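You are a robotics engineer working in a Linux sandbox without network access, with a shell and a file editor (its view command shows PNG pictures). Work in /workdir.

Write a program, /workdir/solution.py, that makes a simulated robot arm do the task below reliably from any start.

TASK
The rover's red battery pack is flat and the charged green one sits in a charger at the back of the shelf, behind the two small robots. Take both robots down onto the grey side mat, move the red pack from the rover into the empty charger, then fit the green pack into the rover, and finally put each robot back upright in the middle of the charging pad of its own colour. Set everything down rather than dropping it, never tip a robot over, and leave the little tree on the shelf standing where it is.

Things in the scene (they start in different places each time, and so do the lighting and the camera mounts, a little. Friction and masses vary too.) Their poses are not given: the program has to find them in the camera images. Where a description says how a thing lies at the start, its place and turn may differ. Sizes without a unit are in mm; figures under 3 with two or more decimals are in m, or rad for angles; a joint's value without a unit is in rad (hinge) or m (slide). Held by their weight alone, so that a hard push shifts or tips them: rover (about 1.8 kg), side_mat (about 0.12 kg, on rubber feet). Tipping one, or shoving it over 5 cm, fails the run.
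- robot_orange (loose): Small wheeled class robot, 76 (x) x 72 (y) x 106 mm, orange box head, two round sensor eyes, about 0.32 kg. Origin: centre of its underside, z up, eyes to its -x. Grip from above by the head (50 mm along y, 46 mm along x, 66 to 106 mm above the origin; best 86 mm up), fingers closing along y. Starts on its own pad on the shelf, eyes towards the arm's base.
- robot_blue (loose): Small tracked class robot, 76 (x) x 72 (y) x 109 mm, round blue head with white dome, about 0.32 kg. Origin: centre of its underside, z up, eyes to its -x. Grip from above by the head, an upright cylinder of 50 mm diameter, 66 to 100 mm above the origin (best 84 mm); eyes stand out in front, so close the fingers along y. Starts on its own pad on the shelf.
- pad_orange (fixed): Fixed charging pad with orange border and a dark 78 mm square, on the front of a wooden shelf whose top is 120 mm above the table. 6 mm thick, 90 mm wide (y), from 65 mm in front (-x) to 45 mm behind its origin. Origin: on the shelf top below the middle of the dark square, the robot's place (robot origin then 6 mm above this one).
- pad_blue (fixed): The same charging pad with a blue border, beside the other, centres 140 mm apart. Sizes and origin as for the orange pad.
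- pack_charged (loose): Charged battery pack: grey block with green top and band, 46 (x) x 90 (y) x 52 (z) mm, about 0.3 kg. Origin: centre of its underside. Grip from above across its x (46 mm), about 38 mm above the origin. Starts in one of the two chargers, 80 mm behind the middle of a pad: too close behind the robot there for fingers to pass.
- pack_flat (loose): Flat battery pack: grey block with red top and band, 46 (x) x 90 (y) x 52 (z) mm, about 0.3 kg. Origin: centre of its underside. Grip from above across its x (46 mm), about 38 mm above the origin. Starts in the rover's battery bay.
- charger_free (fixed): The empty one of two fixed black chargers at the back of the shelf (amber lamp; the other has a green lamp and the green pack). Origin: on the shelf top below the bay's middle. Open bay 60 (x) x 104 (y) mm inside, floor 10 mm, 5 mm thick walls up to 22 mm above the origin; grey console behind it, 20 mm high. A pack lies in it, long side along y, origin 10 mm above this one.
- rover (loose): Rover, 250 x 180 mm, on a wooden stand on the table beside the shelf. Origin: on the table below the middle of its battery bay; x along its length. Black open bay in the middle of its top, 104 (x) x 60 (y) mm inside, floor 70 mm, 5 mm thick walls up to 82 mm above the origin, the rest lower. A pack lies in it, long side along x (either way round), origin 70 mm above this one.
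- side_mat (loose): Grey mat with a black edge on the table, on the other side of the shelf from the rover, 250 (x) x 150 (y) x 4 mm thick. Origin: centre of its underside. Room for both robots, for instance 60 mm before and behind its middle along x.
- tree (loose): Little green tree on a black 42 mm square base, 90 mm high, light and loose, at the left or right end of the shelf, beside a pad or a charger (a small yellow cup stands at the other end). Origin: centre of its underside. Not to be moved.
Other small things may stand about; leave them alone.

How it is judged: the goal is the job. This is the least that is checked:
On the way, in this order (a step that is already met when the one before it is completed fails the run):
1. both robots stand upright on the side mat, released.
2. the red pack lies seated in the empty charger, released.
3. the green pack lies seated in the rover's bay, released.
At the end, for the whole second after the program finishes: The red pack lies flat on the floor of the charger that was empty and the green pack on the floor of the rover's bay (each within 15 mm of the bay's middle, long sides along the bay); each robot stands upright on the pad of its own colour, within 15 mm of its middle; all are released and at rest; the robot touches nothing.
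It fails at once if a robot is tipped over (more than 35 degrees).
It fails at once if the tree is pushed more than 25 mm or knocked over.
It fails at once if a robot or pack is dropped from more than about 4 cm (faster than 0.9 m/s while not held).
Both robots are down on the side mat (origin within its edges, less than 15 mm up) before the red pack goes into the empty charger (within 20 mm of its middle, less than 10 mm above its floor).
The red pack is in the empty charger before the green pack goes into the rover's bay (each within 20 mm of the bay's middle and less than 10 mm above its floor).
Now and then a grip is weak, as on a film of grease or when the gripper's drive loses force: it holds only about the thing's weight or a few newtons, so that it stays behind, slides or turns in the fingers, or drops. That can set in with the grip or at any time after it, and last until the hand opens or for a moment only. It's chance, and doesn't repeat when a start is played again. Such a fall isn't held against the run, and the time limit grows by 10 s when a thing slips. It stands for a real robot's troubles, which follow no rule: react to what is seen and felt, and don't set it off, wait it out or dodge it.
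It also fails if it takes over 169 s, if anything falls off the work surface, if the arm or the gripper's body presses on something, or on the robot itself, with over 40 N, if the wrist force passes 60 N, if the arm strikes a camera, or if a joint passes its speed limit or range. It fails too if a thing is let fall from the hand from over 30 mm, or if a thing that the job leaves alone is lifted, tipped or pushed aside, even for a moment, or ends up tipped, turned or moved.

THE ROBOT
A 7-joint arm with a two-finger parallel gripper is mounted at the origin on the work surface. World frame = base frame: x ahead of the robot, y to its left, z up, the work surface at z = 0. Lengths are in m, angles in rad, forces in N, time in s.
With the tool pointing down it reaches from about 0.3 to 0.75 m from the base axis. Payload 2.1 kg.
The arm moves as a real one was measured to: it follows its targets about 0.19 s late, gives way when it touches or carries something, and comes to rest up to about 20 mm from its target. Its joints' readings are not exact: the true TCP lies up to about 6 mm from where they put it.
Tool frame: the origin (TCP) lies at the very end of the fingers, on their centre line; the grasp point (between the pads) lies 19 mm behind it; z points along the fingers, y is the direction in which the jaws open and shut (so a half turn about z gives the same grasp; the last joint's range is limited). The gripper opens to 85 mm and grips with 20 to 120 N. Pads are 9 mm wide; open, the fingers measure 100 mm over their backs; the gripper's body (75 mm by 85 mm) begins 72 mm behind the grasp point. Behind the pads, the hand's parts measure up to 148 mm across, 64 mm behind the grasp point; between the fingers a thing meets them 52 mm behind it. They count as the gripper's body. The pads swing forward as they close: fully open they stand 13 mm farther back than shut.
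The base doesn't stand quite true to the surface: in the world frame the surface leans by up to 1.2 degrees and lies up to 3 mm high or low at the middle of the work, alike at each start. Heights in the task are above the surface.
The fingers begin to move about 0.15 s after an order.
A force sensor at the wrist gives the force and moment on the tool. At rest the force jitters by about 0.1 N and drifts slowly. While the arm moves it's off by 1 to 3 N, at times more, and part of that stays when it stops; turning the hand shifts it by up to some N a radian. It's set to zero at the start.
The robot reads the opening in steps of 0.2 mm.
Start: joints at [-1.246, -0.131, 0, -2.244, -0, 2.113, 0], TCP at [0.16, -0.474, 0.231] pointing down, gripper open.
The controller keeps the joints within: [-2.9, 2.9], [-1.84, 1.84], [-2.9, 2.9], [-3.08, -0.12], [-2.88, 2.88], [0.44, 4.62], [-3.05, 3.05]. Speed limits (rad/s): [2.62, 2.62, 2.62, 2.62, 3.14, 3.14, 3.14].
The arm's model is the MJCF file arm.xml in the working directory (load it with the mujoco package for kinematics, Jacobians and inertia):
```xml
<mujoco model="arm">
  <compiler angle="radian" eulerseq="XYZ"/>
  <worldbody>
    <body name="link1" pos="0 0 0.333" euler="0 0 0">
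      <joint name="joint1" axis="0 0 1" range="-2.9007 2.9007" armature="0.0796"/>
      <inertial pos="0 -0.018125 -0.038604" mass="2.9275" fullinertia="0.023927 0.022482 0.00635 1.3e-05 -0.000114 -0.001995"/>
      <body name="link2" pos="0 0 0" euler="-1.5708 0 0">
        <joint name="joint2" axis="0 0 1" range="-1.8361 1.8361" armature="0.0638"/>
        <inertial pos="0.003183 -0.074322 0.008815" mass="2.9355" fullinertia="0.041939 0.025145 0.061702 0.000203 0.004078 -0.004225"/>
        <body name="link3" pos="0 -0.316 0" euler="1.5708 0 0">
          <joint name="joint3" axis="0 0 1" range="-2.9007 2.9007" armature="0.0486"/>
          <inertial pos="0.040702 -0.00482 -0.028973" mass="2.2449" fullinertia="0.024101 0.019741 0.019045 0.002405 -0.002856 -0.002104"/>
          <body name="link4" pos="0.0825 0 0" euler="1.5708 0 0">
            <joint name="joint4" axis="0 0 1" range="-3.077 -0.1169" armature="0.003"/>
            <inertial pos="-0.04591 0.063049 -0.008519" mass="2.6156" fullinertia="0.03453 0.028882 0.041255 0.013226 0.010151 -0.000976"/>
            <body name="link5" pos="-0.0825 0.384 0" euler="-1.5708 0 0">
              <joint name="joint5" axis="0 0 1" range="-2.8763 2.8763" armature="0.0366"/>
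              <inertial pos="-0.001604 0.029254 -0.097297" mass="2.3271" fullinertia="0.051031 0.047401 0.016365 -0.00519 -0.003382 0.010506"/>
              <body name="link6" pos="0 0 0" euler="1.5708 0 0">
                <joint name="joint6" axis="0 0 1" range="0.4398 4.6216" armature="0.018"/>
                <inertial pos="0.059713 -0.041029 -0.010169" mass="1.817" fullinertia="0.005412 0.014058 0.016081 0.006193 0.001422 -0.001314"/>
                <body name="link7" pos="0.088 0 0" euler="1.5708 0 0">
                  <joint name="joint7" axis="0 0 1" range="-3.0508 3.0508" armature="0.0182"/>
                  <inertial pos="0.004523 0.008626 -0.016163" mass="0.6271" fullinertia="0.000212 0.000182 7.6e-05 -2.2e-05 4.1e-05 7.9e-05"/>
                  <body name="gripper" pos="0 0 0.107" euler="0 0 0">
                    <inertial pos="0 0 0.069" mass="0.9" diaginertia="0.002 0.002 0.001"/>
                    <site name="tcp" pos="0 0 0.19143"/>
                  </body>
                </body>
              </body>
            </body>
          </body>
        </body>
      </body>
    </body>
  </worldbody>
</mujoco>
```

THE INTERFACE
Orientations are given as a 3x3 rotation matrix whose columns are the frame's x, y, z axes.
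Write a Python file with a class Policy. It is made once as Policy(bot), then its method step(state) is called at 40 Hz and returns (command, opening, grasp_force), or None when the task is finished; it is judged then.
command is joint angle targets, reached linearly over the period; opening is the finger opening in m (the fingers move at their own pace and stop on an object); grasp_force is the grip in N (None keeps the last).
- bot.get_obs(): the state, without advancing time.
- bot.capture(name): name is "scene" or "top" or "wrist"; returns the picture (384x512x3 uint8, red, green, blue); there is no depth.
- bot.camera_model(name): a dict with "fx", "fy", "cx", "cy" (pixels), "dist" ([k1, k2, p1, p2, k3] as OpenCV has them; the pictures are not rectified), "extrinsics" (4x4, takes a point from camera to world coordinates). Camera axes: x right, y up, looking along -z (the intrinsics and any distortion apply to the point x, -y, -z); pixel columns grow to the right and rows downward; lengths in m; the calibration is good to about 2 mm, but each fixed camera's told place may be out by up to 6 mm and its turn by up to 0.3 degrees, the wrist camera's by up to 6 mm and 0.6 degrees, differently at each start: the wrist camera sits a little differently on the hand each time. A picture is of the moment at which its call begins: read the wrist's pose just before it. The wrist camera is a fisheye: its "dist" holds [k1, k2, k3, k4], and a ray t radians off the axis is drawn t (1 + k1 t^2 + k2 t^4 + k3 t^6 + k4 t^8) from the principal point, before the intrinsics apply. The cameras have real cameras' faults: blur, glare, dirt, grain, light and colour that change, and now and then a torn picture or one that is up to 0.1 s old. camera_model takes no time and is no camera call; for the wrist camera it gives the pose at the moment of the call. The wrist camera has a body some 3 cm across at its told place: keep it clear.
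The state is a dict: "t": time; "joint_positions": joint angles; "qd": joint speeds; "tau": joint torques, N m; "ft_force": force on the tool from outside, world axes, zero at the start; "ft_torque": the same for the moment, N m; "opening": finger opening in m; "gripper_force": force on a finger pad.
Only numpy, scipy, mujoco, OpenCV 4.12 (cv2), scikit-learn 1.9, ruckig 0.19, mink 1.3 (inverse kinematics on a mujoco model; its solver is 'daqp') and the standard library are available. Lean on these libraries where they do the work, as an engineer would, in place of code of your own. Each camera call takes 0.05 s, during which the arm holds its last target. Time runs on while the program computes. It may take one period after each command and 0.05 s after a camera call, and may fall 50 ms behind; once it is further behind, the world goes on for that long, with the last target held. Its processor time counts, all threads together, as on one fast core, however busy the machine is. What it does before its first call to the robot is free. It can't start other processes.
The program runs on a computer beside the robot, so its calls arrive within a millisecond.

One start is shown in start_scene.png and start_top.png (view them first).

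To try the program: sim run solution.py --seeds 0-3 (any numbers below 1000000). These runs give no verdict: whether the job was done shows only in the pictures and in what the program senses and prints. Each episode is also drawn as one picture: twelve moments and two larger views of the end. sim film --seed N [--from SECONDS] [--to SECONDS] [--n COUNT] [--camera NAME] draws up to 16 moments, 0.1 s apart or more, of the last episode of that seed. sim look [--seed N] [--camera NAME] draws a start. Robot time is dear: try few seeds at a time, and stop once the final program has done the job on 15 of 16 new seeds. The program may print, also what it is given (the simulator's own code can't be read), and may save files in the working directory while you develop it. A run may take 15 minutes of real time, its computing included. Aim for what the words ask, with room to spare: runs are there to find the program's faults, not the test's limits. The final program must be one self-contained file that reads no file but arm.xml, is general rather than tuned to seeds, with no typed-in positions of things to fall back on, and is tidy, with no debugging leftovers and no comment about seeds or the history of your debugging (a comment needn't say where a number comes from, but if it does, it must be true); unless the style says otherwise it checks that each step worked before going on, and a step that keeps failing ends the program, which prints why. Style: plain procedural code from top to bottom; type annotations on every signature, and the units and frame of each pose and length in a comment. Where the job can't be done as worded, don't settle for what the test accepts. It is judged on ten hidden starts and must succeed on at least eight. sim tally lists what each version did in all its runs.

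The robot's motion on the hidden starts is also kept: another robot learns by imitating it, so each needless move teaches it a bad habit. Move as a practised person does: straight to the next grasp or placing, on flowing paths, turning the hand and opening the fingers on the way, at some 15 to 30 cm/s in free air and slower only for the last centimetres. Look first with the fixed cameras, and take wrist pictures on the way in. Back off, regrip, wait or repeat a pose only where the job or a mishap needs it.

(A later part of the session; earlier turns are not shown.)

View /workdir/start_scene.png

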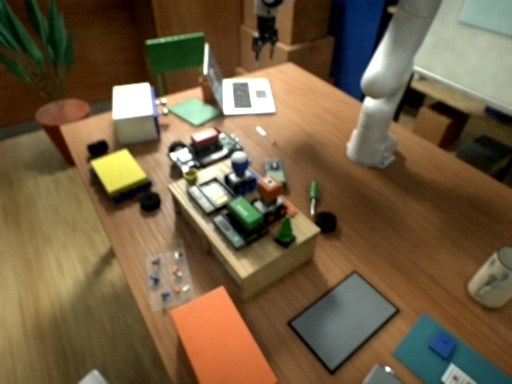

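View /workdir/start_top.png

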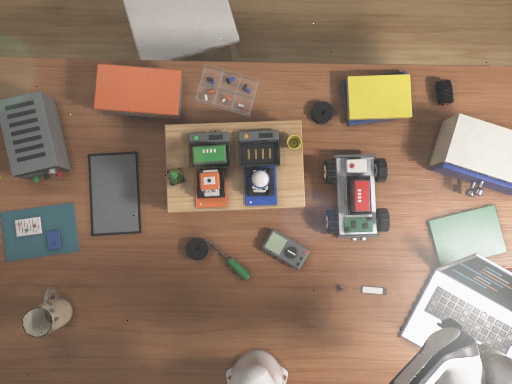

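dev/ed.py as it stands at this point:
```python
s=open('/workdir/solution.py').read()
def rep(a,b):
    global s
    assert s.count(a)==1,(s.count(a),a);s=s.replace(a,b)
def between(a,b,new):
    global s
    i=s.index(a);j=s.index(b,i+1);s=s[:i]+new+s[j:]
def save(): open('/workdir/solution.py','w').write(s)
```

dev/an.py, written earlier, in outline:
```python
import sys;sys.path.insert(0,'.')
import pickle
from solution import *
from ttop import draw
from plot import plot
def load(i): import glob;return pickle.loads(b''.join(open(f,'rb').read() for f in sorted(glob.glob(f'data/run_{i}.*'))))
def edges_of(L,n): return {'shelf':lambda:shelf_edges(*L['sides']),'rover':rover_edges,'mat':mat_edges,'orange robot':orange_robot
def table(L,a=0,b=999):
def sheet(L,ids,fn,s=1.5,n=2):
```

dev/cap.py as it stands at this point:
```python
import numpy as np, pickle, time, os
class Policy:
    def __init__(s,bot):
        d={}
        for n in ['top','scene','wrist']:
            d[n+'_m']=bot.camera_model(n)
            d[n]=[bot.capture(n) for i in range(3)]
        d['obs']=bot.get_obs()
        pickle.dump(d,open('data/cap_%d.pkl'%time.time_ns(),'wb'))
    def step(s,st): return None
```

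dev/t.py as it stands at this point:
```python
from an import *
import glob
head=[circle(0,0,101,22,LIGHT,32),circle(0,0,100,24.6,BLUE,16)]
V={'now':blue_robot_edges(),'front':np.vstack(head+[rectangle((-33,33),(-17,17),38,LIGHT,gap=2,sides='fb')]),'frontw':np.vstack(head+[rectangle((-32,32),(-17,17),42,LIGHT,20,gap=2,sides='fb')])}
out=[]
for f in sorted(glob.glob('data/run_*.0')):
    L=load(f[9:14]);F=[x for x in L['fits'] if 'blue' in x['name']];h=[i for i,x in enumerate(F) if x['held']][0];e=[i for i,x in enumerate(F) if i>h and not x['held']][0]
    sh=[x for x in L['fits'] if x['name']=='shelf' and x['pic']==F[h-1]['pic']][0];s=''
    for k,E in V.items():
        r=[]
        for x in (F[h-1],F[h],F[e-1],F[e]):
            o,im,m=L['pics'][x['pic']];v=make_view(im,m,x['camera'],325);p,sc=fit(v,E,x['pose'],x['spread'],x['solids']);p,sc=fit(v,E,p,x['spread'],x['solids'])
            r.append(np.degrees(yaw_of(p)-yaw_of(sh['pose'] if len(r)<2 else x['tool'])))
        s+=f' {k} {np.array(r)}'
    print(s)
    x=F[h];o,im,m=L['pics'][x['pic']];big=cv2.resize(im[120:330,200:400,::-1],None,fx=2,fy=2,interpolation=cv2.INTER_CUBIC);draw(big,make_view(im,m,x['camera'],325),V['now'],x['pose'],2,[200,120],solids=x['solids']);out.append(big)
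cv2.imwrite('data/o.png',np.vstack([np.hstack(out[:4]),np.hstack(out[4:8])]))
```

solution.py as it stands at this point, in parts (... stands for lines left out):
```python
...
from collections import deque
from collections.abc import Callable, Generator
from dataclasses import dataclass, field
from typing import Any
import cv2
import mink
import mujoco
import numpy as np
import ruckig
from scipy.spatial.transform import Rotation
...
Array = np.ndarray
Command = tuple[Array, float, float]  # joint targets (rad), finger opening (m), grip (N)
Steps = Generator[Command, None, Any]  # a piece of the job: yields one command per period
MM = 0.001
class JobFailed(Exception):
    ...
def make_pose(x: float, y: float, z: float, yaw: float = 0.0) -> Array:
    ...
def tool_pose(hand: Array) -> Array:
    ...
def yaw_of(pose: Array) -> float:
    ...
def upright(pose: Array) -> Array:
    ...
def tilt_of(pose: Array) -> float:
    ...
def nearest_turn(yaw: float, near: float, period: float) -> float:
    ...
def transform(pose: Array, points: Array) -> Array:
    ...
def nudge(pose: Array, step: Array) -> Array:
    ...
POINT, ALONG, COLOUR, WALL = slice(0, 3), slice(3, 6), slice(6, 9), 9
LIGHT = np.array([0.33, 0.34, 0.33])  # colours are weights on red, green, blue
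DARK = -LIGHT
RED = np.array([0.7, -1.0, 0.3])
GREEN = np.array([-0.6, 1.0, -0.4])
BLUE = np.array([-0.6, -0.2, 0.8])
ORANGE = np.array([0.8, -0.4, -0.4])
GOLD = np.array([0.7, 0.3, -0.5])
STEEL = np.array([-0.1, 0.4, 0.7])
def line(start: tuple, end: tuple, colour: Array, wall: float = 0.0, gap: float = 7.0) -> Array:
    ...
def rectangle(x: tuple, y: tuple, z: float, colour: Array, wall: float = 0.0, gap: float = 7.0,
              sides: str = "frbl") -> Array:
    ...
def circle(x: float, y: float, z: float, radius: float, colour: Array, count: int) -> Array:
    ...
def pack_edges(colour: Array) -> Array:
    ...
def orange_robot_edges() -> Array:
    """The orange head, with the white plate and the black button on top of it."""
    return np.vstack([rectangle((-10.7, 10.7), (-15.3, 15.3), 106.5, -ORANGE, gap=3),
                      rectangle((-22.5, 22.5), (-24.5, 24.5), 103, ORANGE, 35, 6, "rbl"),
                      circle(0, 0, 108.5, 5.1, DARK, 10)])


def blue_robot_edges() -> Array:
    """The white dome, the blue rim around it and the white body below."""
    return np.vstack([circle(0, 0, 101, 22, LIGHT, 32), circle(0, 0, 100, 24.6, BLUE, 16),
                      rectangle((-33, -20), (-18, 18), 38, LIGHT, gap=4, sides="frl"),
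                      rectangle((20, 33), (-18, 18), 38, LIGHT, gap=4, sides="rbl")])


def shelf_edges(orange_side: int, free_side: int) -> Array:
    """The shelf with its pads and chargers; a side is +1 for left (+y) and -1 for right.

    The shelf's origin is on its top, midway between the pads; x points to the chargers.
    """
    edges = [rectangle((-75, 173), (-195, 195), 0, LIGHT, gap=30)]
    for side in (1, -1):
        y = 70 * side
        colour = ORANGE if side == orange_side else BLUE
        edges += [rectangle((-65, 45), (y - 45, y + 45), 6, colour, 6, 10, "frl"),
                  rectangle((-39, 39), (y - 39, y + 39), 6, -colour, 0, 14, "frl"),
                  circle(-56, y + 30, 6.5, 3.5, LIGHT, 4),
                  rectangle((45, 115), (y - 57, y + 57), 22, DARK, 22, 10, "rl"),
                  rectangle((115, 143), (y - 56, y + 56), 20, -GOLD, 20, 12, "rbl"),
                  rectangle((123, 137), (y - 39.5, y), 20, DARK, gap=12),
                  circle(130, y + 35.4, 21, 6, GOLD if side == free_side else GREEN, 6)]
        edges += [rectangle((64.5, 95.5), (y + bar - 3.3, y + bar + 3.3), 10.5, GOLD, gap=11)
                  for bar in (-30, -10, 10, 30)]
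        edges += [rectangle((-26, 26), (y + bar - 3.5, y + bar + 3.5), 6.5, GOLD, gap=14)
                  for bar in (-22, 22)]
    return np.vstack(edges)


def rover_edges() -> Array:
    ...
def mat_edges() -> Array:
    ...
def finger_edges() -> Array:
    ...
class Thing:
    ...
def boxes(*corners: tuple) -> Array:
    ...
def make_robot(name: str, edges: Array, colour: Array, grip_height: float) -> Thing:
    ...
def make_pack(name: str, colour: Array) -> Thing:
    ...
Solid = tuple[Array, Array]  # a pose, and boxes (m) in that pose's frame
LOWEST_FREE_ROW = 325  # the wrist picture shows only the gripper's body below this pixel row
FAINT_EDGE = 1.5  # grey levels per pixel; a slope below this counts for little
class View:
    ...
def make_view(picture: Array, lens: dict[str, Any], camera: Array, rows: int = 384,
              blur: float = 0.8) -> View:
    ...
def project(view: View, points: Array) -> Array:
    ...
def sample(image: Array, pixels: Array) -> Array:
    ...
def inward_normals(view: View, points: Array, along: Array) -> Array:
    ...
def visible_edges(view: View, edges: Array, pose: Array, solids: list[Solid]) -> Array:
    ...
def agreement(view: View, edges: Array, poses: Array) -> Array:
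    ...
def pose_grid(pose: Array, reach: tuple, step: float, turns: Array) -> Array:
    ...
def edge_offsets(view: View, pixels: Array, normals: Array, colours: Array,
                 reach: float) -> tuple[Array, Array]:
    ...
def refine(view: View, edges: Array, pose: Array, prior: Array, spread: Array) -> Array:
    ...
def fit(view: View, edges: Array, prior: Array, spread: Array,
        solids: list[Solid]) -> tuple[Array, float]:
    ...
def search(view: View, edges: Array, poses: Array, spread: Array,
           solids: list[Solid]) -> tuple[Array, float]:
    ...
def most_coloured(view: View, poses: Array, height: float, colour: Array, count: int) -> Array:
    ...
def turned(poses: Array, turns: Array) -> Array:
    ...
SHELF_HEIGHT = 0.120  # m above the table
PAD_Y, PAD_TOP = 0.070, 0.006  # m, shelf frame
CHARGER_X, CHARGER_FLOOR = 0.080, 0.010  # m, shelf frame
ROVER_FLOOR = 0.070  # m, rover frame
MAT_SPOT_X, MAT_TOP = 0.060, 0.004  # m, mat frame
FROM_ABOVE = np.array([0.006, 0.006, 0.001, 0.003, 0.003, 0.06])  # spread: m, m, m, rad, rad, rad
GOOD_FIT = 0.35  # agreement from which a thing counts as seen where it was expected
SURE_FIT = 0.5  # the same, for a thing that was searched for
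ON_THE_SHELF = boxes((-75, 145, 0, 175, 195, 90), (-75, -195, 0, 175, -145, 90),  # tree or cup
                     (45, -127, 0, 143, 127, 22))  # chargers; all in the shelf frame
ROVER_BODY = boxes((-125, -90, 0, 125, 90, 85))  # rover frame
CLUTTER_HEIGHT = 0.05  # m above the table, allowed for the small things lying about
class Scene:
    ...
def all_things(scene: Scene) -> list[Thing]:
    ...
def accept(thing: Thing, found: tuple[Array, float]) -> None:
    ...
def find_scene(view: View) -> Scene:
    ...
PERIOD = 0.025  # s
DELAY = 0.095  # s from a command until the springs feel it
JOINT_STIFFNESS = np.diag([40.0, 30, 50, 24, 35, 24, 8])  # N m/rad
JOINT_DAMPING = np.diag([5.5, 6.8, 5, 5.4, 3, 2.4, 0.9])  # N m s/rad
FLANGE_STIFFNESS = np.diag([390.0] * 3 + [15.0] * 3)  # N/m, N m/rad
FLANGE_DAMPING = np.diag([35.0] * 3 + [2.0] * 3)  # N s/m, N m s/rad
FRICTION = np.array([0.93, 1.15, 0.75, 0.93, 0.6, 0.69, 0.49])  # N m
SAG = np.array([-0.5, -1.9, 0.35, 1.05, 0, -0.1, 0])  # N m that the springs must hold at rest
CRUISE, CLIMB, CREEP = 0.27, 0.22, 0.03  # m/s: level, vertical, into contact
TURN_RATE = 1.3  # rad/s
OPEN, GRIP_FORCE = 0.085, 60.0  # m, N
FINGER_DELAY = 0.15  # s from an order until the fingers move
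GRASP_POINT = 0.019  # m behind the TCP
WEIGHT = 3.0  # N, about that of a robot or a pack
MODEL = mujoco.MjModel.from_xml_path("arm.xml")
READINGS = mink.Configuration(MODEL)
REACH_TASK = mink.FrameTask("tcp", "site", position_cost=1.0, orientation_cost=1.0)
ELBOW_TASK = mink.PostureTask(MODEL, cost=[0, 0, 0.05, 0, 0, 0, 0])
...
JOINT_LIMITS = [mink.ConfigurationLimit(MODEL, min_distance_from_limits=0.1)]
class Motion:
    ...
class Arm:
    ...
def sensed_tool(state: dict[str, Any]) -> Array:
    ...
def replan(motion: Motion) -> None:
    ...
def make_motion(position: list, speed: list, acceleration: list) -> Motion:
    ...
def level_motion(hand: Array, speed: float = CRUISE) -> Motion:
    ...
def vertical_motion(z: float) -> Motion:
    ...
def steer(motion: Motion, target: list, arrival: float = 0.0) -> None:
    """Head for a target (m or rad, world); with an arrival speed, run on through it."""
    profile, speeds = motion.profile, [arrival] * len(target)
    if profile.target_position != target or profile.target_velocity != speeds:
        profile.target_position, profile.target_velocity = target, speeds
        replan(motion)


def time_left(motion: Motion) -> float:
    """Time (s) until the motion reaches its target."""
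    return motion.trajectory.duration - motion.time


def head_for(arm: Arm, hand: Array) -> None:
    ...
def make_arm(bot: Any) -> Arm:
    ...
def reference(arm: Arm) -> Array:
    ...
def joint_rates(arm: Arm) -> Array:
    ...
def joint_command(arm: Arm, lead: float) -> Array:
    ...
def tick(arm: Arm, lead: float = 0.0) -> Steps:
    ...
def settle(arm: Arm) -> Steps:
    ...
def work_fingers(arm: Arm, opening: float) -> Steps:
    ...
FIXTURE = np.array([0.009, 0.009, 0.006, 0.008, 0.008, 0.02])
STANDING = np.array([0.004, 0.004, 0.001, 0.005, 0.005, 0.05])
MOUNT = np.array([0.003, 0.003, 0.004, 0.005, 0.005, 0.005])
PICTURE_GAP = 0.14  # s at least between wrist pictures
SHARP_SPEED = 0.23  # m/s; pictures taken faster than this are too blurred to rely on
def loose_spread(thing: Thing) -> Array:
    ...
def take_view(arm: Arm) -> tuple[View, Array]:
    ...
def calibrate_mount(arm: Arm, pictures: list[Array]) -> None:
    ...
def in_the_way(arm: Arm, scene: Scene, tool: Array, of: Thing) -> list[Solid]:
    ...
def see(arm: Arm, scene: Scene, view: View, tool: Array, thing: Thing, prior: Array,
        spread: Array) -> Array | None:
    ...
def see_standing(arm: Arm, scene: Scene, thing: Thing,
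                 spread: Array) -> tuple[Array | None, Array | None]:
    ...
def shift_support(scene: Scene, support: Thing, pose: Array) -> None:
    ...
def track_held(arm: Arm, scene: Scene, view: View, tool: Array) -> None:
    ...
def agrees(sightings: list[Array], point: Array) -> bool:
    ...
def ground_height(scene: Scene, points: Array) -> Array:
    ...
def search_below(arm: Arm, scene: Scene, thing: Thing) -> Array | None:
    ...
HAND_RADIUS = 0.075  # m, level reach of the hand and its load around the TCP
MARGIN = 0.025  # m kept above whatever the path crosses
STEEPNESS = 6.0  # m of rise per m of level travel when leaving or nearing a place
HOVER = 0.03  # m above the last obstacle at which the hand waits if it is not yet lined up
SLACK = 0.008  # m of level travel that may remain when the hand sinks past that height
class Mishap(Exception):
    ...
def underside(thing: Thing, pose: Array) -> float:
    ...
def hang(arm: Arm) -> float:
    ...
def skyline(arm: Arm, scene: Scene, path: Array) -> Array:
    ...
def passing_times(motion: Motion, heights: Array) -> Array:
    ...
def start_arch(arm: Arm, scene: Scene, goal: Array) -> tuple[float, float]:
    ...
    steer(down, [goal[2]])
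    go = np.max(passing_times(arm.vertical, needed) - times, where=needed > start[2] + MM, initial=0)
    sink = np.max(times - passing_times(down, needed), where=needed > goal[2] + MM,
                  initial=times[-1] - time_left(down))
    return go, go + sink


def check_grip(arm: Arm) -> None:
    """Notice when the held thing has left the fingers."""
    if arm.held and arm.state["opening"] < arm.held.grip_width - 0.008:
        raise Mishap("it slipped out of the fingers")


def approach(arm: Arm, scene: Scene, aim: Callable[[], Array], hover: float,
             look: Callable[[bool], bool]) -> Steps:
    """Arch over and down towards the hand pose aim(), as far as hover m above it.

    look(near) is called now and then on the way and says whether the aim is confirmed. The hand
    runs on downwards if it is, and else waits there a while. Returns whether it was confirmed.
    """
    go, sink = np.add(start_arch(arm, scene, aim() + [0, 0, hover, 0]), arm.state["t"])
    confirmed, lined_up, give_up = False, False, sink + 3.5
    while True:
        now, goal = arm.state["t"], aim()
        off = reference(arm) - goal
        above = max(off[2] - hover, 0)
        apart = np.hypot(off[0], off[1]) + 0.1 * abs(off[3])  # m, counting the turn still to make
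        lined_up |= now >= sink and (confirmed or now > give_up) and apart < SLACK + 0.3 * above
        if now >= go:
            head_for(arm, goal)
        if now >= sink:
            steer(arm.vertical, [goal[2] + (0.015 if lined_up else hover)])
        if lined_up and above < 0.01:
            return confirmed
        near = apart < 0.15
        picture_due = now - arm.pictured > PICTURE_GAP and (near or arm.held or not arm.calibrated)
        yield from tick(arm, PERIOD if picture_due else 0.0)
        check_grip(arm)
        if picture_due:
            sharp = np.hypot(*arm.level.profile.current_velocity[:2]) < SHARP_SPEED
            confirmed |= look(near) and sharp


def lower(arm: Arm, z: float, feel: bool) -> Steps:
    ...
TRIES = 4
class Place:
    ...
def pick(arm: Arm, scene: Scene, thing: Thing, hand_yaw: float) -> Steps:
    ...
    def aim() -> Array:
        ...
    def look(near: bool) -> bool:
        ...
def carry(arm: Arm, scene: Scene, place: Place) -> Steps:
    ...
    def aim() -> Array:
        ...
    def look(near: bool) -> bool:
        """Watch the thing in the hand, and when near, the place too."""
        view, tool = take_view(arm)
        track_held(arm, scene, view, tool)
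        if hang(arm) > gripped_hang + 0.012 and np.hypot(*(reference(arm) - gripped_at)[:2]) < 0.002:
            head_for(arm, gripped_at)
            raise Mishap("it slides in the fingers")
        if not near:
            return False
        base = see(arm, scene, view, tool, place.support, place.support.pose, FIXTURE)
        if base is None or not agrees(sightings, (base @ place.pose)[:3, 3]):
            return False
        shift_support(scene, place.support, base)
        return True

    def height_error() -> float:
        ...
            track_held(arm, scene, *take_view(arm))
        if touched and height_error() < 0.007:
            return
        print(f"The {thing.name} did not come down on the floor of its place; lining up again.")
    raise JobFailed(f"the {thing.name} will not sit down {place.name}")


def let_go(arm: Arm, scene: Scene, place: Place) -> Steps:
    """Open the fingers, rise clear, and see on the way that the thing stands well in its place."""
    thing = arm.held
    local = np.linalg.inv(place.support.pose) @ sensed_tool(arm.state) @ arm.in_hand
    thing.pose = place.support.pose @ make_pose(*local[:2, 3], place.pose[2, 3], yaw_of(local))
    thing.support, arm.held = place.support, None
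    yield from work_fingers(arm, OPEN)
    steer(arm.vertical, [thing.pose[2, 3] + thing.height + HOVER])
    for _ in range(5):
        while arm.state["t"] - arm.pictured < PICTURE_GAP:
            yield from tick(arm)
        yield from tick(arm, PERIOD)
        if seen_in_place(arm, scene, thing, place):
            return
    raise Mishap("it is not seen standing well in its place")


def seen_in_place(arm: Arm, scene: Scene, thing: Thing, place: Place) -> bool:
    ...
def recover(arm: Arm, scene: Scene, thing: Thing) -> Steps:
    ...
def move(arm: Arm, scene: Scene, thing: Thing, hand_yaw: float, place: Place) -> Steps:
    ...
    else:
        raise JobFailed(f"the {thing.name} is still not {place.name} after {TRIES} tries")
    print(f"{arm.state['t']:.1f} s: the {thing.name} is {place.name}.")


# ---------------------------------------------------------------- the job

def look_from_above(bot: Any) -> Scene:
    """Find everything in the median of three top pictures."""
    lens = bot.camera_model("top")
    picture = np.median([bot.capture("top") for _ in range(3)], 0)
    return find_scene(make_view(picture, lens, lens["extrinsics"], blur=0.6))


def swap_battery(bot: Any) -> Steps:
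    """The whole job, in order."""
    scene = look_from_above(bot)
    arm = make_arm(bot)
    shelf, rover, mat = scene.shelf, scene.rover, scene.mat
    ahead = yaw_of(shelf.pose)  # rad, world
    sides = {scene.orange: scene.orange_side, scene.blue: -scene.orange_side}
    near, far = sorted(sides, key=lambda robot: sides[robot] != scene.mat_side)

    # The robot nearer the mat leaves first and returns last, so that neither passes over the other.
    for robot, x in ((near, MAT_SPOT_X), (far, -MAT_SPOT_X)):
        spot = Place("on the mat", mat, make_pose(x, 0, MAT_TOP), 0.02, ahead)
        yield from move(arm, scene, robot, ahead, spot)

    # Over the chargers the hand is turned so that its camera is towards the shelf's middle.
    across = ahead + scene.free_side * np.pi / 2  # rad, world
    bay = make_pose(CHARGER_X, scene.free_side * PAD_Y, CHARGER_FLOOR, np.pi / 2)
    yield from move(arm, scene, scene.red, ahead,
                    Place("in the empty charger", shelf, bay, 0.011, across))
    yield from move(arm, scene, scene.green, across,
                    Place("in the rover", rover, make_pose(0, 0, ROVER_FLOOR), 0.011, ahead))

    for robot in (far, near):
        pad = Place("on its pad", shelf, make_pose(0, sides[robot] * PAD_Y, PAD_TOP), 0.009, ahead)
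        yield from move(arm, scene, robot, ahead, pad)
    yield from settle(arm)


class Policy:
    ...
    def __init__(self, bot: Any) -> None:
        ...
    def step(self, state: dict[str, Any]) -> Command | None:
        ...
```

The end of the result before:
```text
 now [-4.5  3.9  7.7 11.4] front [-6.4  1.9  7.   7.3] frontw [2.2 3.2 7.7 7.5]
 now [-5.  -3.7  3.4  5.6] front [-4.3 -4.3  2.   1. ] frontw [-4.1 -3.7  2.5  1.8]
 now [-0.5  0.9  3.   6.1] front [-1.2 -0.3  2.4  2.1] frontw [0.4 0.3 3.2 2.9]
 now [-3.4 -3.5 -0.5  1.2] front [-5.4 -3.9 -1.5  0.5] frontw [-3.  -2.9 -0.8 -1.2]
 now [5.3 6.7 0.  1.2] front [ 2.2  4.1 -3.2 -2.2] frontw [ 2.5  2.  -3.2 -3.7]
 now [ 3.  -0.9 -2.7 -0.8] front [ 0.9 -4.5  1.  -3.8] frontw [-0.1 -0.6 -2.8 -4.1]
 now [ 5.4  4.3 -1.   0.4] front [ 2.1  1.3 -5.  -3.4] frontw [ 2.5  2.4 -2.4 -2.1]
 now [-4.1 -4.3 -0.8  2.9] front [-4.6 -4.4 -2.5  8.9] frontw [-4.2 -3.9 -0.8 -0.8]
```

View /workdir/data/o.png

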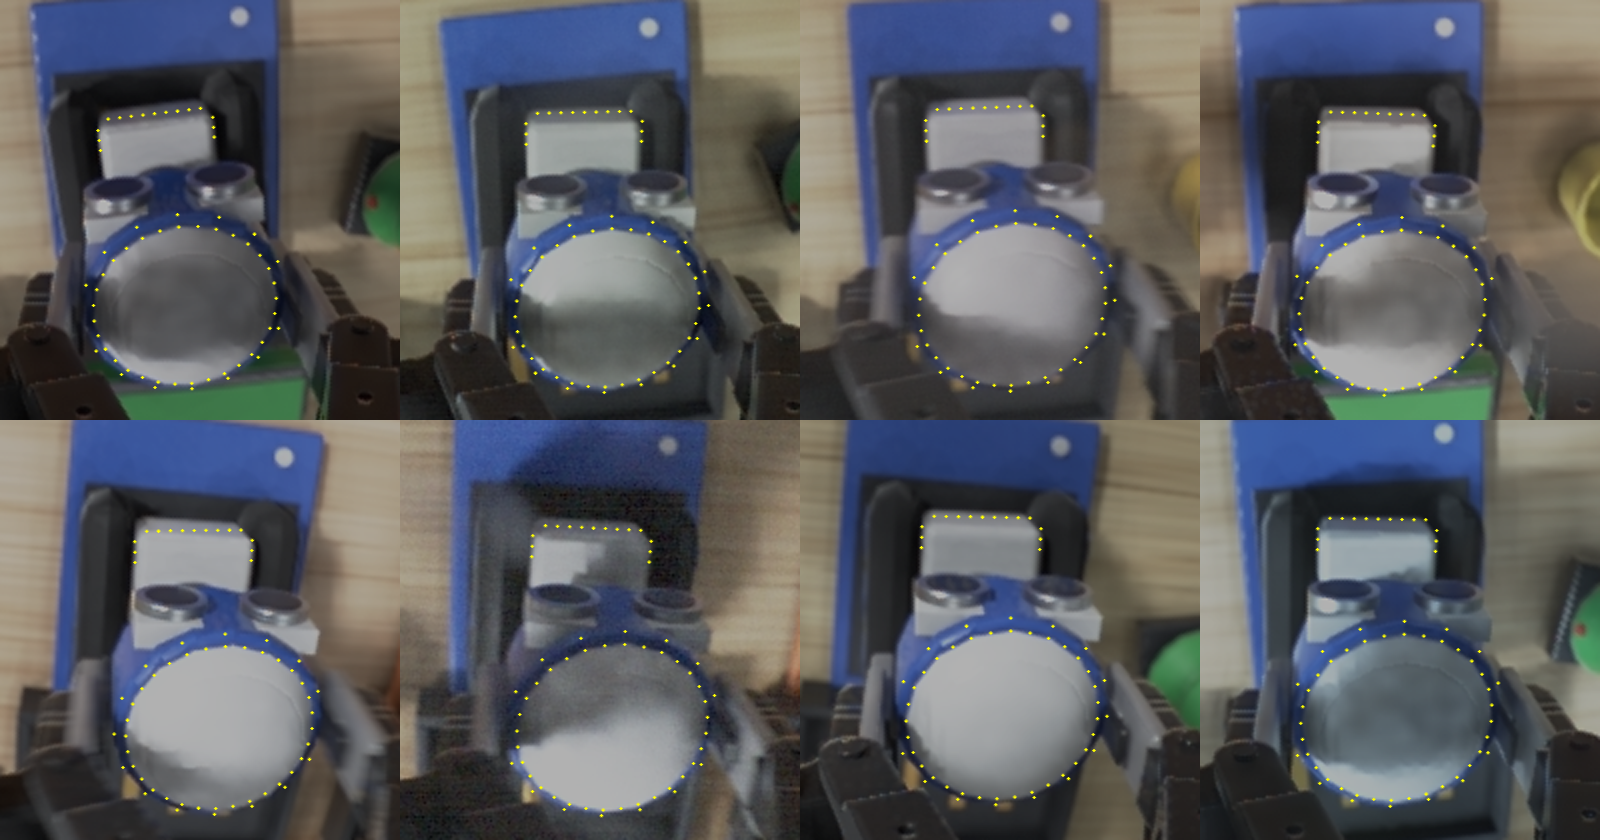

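```bash
cd /workdir; cat > dev/e5.py <<'E'
from ed import *
between('def blue_robot_edges','def shelf_edges','''def blue_robot_edges() -> Array:
    """The white dome, the blue rim around it, and the two ends of the white body below."""
    return np.vstack([circle(0, 0, 101, 22, LIGHT - 0.5 * BLUE, 32),
                      circle(0, 0, 100, 24.6, BLUE, 16),
                      rectangle((-32, 32), (-17, 17), 42, LIGHT, 20, 2, "fb")])


''')
rep('''def time_left(''','''def brake(motion: Motion) -> None:
    """Come to rest without turning back."""
    profile = motion.profile
    speed, limit = np.array(profile.current_velocity), np.array(profile.max_acceleration)
    distance = speed * (np.abs(speed) / (2 * limit) + limit / profile.max_jerk)
    steer(motion, list(profile.current_position + distance))


def time_left(''')
between('def let_go','# ----','''def in_place(thing: Thing, pose: Array, place: Place) -> bool:
    """Whether the thing, at that pose, stands upright and square in its place."""
    off = np.linalg.inv(place.support.pose @ place.pose) @ pose
    print('   placed', off[:3, 3] * 1e3, np.degrees([yaw_of(off), tilt_of(off)]))
    return bool(np.hypot(*off[:2, 3]) < place.tolerance and abs(off[2, 3]) < 0.008
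                and tilt_of(off) < 0.09 and abs(nearest_turn(yaw_of(off), 0, thing.symmetry)) < 0.2)


def stand_on(thing: Thing, pose: Array, place: Place) -> None:
    """Note that the thing stands flat on the floor of its place, at that pose."""
    local = np.linalg.inv(place.support.pose) @ pose
    thing.pose = place.support.pose @ make_pose(*local[:2, 3], place.pose[2, 3], yaw_of(local))
    thing.support = place.support


def let_go(arm: Arm, scene: Scene, place: Place) -> Steps:
    """Open the fingers, rise clear, and see on the way that the thing stands well in its place."""
    thing, arm.held = arm.held, None
    stand_on(thing, sensed_tool(arm.state) @ arm.in_hand, place)
    yield from work_fingers(arm, OPEN)
    steer(arm.vertical, [thing.pose[2, 3] + thing.height + HOVER])
    for _ in range(6):
        while arm.state["t"] - arm.pictured < PICTURE_GAP:
            yield from tick(arm)
        yield from tick(arm, PERIOD)
        base, pose = see_standing(arm, scene, thing, loose_spread(thing) * [1, 1, 0.3, 1, 1, 1])
        if pose is not None and base is not None:
            pose = place.support.pose @ np.linalg.inv(base) @ pose
        if pose is not None and in_place(thing, pose, place):
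            stand_on(thing, pose, place)
            return
    raise Mishap("it is not seen standing well in its place")


def put_back(arm: Arm) -> Steps:
    """Lower a thing that slides in the fingers back onto where it was lifted from."""
    try:
        yield from lower(arm, underside(arm.held, arm.held.pose) + hang(arm), feel=True)
    except Mishap:
        print(f"The {arm.held.name} has slid out of the fingers.")


def recover(arm: Arm, scene: Scene, thing: Thing) -> Steps:
    """After a mishap, stop, open the hand and find the thing again."""
    brake(arm.level)
    if still_held(arm):
        yield from put_back(arm)
    arm.held = None
    if arm.vertical.profile.current_velocity[0] < 0:
        arm.vertical = vertical_motion(sensed_tool(arm.state)[2, 3])
    brake(arm.vertical)
    yield from work_fingers(arm, OPEN)
    ground = ground_height(scene, reference(arm)[None, :2])[0]
    height = max(arm.vertical.profile.target_position[0], ground + thing.height + HOVER)
    for rise in (0.0, 0.05, 0.12):
        steer(arm.vertical, [height + rise])
        yield from settle(arm)
        base, pose = see_standing(arm, scene, thing, loose_spread(thing) * [1, 1, 0.3, 1, 1, 1])
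        if base is not None and pose is not None:
            shift_support(scene, thing.support, base)
            thing.pose = pose
            return
        pose = search_below(arm, scene, thing)
        if pose is not None:
            thing.pose, thing.support = pose, None
            return
    raise JobFailed(f"cannot find the {thing.name} lying top up")


def move(arm: Arm, scene: Scene, thing: Thing, hand_yaw: float, place: Place) -> Steps:
    """Bring a thing to its place, gripping it with the hand near hand_yaw (rad, world)."""
    for _ in range(TRIES):
        try:
            yield from pick(arm, scene, thing, hand_yaw)
            yield from carry(arm, scene, place)
            yield from let_go(arm, scene, place)
            break
        except Mishap as mishap:
            print(f"{arm.state['t']:.1f} s: trouble with the {thing.name}: {mishap}.")
        yield from recover(arm, scene, thing)
        if in_place(thing, thing.pose, place):
            stand_on(thing, thing.pose, place)
            break
    else:
        raise JobFailed(f"the {thing.name} is still not {place.name} after {TRIES} tries")
    print(f"{arm.state['t']:.1f} s: the {thing.name} is {place.name}.")


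''')
between('def check_grip','def approach','''def still_held(arm: Arm) -> bool:
    """Whether the fingers are still kept apart by the thing they gripped."""
    return arm.held is not None and arm.state["opening"] > arm.held.grip_width - 0.008


def check_grip(arm: Arm) -> None:
    """Notice when the held thing has left the fingers."""
    if arm.held and not still_held(arm):
        raise Mishap("it slipped out of the fingers")


''')
rep('''            head_for(arm, gripped_at)
''','')
between('def look_from_above','def swap_battery','''def look_from_above(bot: Any) -> Scene:
    """Find everything in the median of a few top pictures, taking more if that fails."""
    lens, pictures = bot.camera_model("top"), []
    while True:
        pictures += [bot.capture("top") for _ in range(3)]
        try:
            return find_scene(make_view(np.median(pictures, 0), lens, lens["extrinsics"], blur=0.6))
        except JobFailed:
            if len(pictures) >= 3 * TRIES:
                raise


''')
save()
E
python dev/e5.py; cat > dev/t.py <<'E'
from an import *
import glob
for f in sorted(glob.glob('data/run_*.0')):
    L=load(f[9:14]);r={}
    for x in L['fits']:
        o,im,m=L['pics'][x['pic']]
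        if x['pic']%3 or x['score']<.5 or x['held']: continue
        if x['name']=='shelf': T=[(n,e,x['pose']@make_pose(0,s*.07,.006)) for s in(1,-1) for n,e in(('o',orange_robot_edges()),('b',blue_robot_edges())) if 22<o['t']<33]+[(n,pack_edges(c),x['pose']@make_pose(.08,L['sides'][1]*.07,.01,np.pi/2)) for n,c in(('r',RED),('g',GREEN)) if o['t']<17]
        elif x['name']=='rover': T=[('r',pack_edges(RED),x['pose']@make_pose(0,0,.07))] if o['t']>27 else []
        else: continue
        v=make_view(im,m,x['camera'],325)
        for n,e,p in T: r.setdefault(n,[]).append(fit(v,e,p,np.array([.004,.004,.008,.02,.02,.05]),x['solids'][:1])[1])
    print({k:round(max(v),2) for k,v in r.items()})
E
python dev/t.py
cat > dev/cap.py <<'E'
import pickle, time
class Policy:
    def __init__(s,bot):
        pickle.dump(dict(top_m=bot.camera_model('top'),top=[bot.capture('top') for i in range(3)]),open('data/top_%d.pkl'%time.time_ns(),'wb'))
    def step(s,st): return None
E
sim run dev/cap.py --seeds 100-139 | grep -c ran
cat > dev/ttop2.py <<'E'
import sys;sys.path.insert(0,'.')
import pickle,glob,solution as S
from solution import *
np.set_printoptions(precision=0,suppress=True,linewidth=200);Q=[]
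def a2(t,f): Q.append(f[1]*100);t.pose=f[0]
S.accept=a2
for f in sorted(glob.glob('data/top_*')):
    d=pickle.load(open(f,'rb'));Q.clear();sc=find_scene(make_view(np.median(d['top'],0),d['top_m'],d['top_m']['extrinsics'],blur=.6))
    rel=lambda a,b:np.r_[(np.linalg.inv(a.pose)@b.pose)[:2,3]*1e3,np.degrees(yaw_of(np.linalg.inv(a.pose)@b.pose))]
    print(np.array(Q),sc.shelf.pose[:2,3]*1e3,rel(sc.shelf,sc.orange),rel(sc.shelf,sc.blue),rel(sc.shelf,sc.green),rel(sc.rover,sc.red),rel(sc.shelf,sc.rover),rel(sc.shelf,sc.mat))
E
python dev/ttop2.py
```

```text
{'r': 0.18, 'g': 0.14, 'o': 0.36, 'b': 0.51}
{'r': 0.16, 'g': 0.04, 'o': 0.26, 'b': 0.57}
{'r': 0.21, 'g': 0.08, 'o': 0.19, 'b': 0.53}
{'r': 0.12, 'g': 0.03, 'o': 0.38, 'b': 0.34}
{'r': 0.11, 'g': 0.07, 'o': 0.41, 'b': 0.41}
{'r': 0.18, 'g': 0.0, 'o': 0.31, 'b': 0.85}
{'r': 0.18, 'g': 0.01, 'o': 0.32, 'b': 0.67}
{'r': 0.19, 'g': 0.13, 'o': 0.24, 'b': 0.58}
40
[87. 88. 73. 85. 93. 91. 94.] [442.  90.] [ 3. 72.  2.] [  3. -71.   0.] [ 83.  69. -90.] [-2. -2. -1.] [-60. 373.  -2.] [ -30. -354.   -6.]
[88. 89. 75. 83. 94. 87. 93.] [531.  21.] [ 3. 72. -1.] [ -1. -68.   1.] [ 82.  66. -91.] [ 0. -2.  1.] [ -10. -376.   12.] [-78. 350.   6.]
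[86. 88. 77. 86. 93. 89. 94.] [481.  84.] [ 1. 68. -0.] [  0. -69.  -0.] [ 79. -73. -88.] [ 0.  0. -0.] [-39. 350.   5.] [  -9. -380.   -2.]
[88. 90. 76. 91. 75. 92. 95.] [470. -18.] [  1. -72.  -2.] [-2. 70. -1.] [ 80.  71. -92.] [ 4.  2. -0.] [ 21. 374.  -4.] [ -28. -351.   -8.]
[87. 87. 79. 86. 93. 87. 93.] [528.  15.] [ -2. -68.   2.] [-0. 70. -0.] [ 79.  74. -89.] [-3.  2. -1.] [ -56. -335.    1.] [-46. 391.   5.]
[87. 87. 75. 82. 92. 82. 90.] [588.  24.] [  2. -71.   1.] [ 4. 73.  0.] [ 79.  72. -90.] [-0.  0. -0.] [   2. -387.   -1.] [-69. 343.   2.]
[87. 89. 81. 84. 94. 77. 94.] [571. 113.] [ -0. -68.  -0.] [ 2. 68.  0.] [ 80.  71. -91.] [-0. -2.  0.] [ -22. -395.    1.] [-49. 341.   5.]
[88. 89. 83. 82. 94. 85. 94.] [534.   2.] [  3. -66.  -1.] [ 2. 68.  1.] [ 77. -70. -88.] [ 0. -1.  0.] [ -49. -368.    1.] [-34. 362.  -3.]
[85. 88. 78. 87. 93. 82. 93.] [577.  20.] [ 3. 72. -0.] [  0. -67.  -0.] [ 78. -71. -88.] [ 1. -3.  2.] [-48. 347.  -3.] [ -11. -377.    1.]
[89. 89. 79. 86. 93. 91. 96.] [453. 104.] [-1. 69.  1.] [  3. -71.   0.] [ 80. -71. -92.] [0. 3. 2.] [-51. 339.   6.] [   6. -390.   -0.]
[88. 89. 79. 82. 94. 86. 93.] [508.  53.] [  2. -68.   1.] [ 4. 69. -2.] [ 83. -70. -90.] [4. 2. 0.] [ -40. -359.    4.] [-32. 371.  -3.]
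[84. 86. 80. 81. 92. 81. 94.] [560.  43.] [ 4. 69. -2.] [  1. -67.   1.] [ 78. -73. -91.] [ 1.  1. -1.] [  8. 379.  -7.] [ -24. -349.   -7.]
[84. 87. 75. 81. 93. 88. 93.] [511.  30.] [ -2. -70.  -1.] [ 1. 72. -0.] [ 77.  72. -91.] [-2.  2.  1.] [-21. 353.   2.] [  37. -392.    9.]
[87. 88. 83. 88. 94. 87. 95.] [498.   8.] [-1. 70.  1.] [  3. -68.  -0.] [ 81.  69. -89.] [ 1.  1. -0.] [-11. 376.  -8.] [  12. -338.    3.]
[85. 88. 79. 83. 92. 83. 94.] [437.  -4.] [ 0. 71. -2.] [  2. -66.  -1.] [ 80. -73. -92.] [-1.  0. -0.] [-15. 376. -11.] [ -33. -338.   -3.]
[86. 88. 78. 81. 93. 69. 90.] [518.   6.] [-2. 67. -3.] [  4. -71.   0.] [ 82.  69. -91.] [-0. -1.  1.] [ -59. -370.   -9.] [-19. 355.  -0.]
[87. 90. 81. 83. 94. 83. 93.] [536. 102.] [ -1. -71.   0.] [ 1. 74.  0.] [ 81. -66. -89.] [ 4. -0.  1.] [ -38. -384.   -1.] [ 10. 342. -11.]
[86. 90. 80. 89. 93. 75. 94.] [509.  35.] [ 0. 71. -1.] [  2. -71.  -1.] [ 83. -67. -88.] [-3. -1.  1.] [ -41. -389.    2.] [-82. 344.   1.]
[86. 87. 69. 86. 92. 82. 91.] [577. -38.] [  1. -73.  -2.] [ 4. 70.  1.] [ 77.  68. -89.] [ 2. -0.  0.] [ -10. -355.   -6.] [-36. 371.   6.]
[88. 90. 83. 82. 94. 91. 95.] [517.  45.] [  3. -68.   2.] [ 3. 68.  0.] [ 81.  67. -89.] [-2.  3.  0.] [ -22. -380.    1.] [-66. 341.   3.]
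[86. 88. 73. 87. 91. 80. 95.] [515. -68.] [  2. -68.   2.] [ 1. 68. -0.] [ 79. -73. -90.] [4. 3. 2.] [-47. 392.  -7.] [ -62. -347.    3.]
[81. 85. 74. 81. 92. 87. 93.] [522.  57.] [ 2. 72. -2.] [  0. -68.   0.] [ 77.  73. -88.] [-2.  2.  2.] [-30. 381.   4.] [ -45. -360.    3.]
[82. 87. 80. 82. 93. 73. 93.] [536. -59.] [ 4. 69. -3.] [  3. -66.   0.] [ 79. -70. -90.] [-2.  3.  1.] [-42. 374.   7.] [ -18. -356.    2.]
[86. 86. 72. 85. 88. 84. 92.] [541.  49.] [ -2. -70.   2.] [ 2. 74.  0.] [ 84.  72. -89.] [-1. -3. -0.] [   4. -351.   -4.] [-53. 376.  -2.]
[88. 89. 82. 87. 94. 84. 94.] [455. 123.] [  0. -72.   0.] [ 4. 68. -0.] [ 80. -67. -88.] [-2. -3. -0.] [-12. 359.  -0.] [ -69. -372.   -0.]
[89. 90. 80. 83. 94. 90. 94.] [428.  29.] [  2. -70.   2.] [-0. 73.  0.] [ 82.  74. -89.] [ 4.  2. -1.] [ -43. -382.    1.] [ 11. 339.  -9.]
[85. 86. 76. 83. 92. 79. 92.] [613.  22.] [ -1. -67.   2.] [ 2. 74.  0.] [ 81. -67. -90.] [-2.  1.  2.] [-45. 356.  -1.] [ -36. -361.    0.]
[85. 86. 73. 75. 90. 87. 90.] [532. -45.] [  2. -67.   0.] [ 1. 69. -1.] [ 83.  73. -89.] [-0.  1.  1.] [ -28. -339.    3.] [ 17. 384.   1.]
[88. 88. 76. 82. 94. 91. 93.] [454.  85.] [-1. 71. -1.] [  0. -66.  -2.] [ 84.  74. -91.] [ 3.  2. -1.] [ -24. -374.    4.] [-58. 374.   3.]
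[89. 87. 79. 90. 93. 83. 93.] [561.  24.] [ -0. -72.   1.] [ 1. 67. -0.] [ 79.  69. -89.] [-2. -1. -1.] [ -14. -346.    8.] [-23. 375.   5.]
[88. 87. 70. 84. 93. 88. 92.] [448. -61.] [  3. -73.   1.] [-1. 70. -1.] [ 77.  70. -89.] [-1.  1. -0.] [ -17. -342.  -10.] [ 15. 376.  -3.]
[88. 89. 83. 87. 94. 87. 95.] [483.  39.] [  0. -67.   2.] [ 3. 67. -1.] [ 82. -73. -91.] [-1. -3. -2.] [-40. 355.   7.] [  -5. -376.    0.]
[86. 89. 78. 89. 93. 78. 95.] [575.  29.] [  0. -70.  -2.] [-1. 74. -1.] [ 79. -70. -90.] [3. 2. 0.] [ 10. 356.  -4.] [ -36. -375.    0.]
[87. 87. 74. 79. 92. 84. 91.] [476.  41.] [  2. -72.   2.] [-2. 73. -1.] [ 82. -68. -91.] [ 5. -2. -0.] [ -38. -371.   -5.] [-56. 358.  -3.]
[87. 87. 73. 89. 93. 85. 92.] [548. -40.] [  1. -66.   1.] [ 2. 73. -1.] [ 79.  73. -90.] [-2.  3.  0.] [ -54. -354.    0.] [-48. 358.  -9.]
[88. 88. 79. 82. 93. 88. 94.] [507. -28.] [  2. -66.  -1.] [ 1. 74.  0.] [ 79.  71. -90.] [ 2. -0. -1.] [ -69. -346.   -2.] [  5. 389. -11.]
[88. 89. 82. 85. 94. 83. 94.] [536. -10.] [-0. 72. -0.] [  3. -70.   1.] [ 81. -70. -91.] [-1.  3. -2.] [  15. -339.    6.] [-32. 380.  -3.]
[88. 89. 71. 89. 94. 91. 94.] [518.  68.] [  3. -73.   3.] [-1. 68. -1.] [ 84. -67. -91.] [-3. -0.  0.] [ -27. -361.   -5.] [-36. 384.  -2.]
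[86. 89. 80. 77. 94. 83. 95.] [536.  76.] [  4. -66.  -2.] [-1. 69. -1.] [ 83. -72. -90.] [3. 1. 2.] [  5. 360.  -7.] [ -52. -368.   -2.]
[86. 88. 78. 89. 94. 81. 94.] [539.  -4.] [ 4. 73.  3.] [ -1. -68.   1.] [ 76. -66. -89.] [ 4.  1. -0.] [-60. 349.   9.] [ -13. -380.    6.]
```

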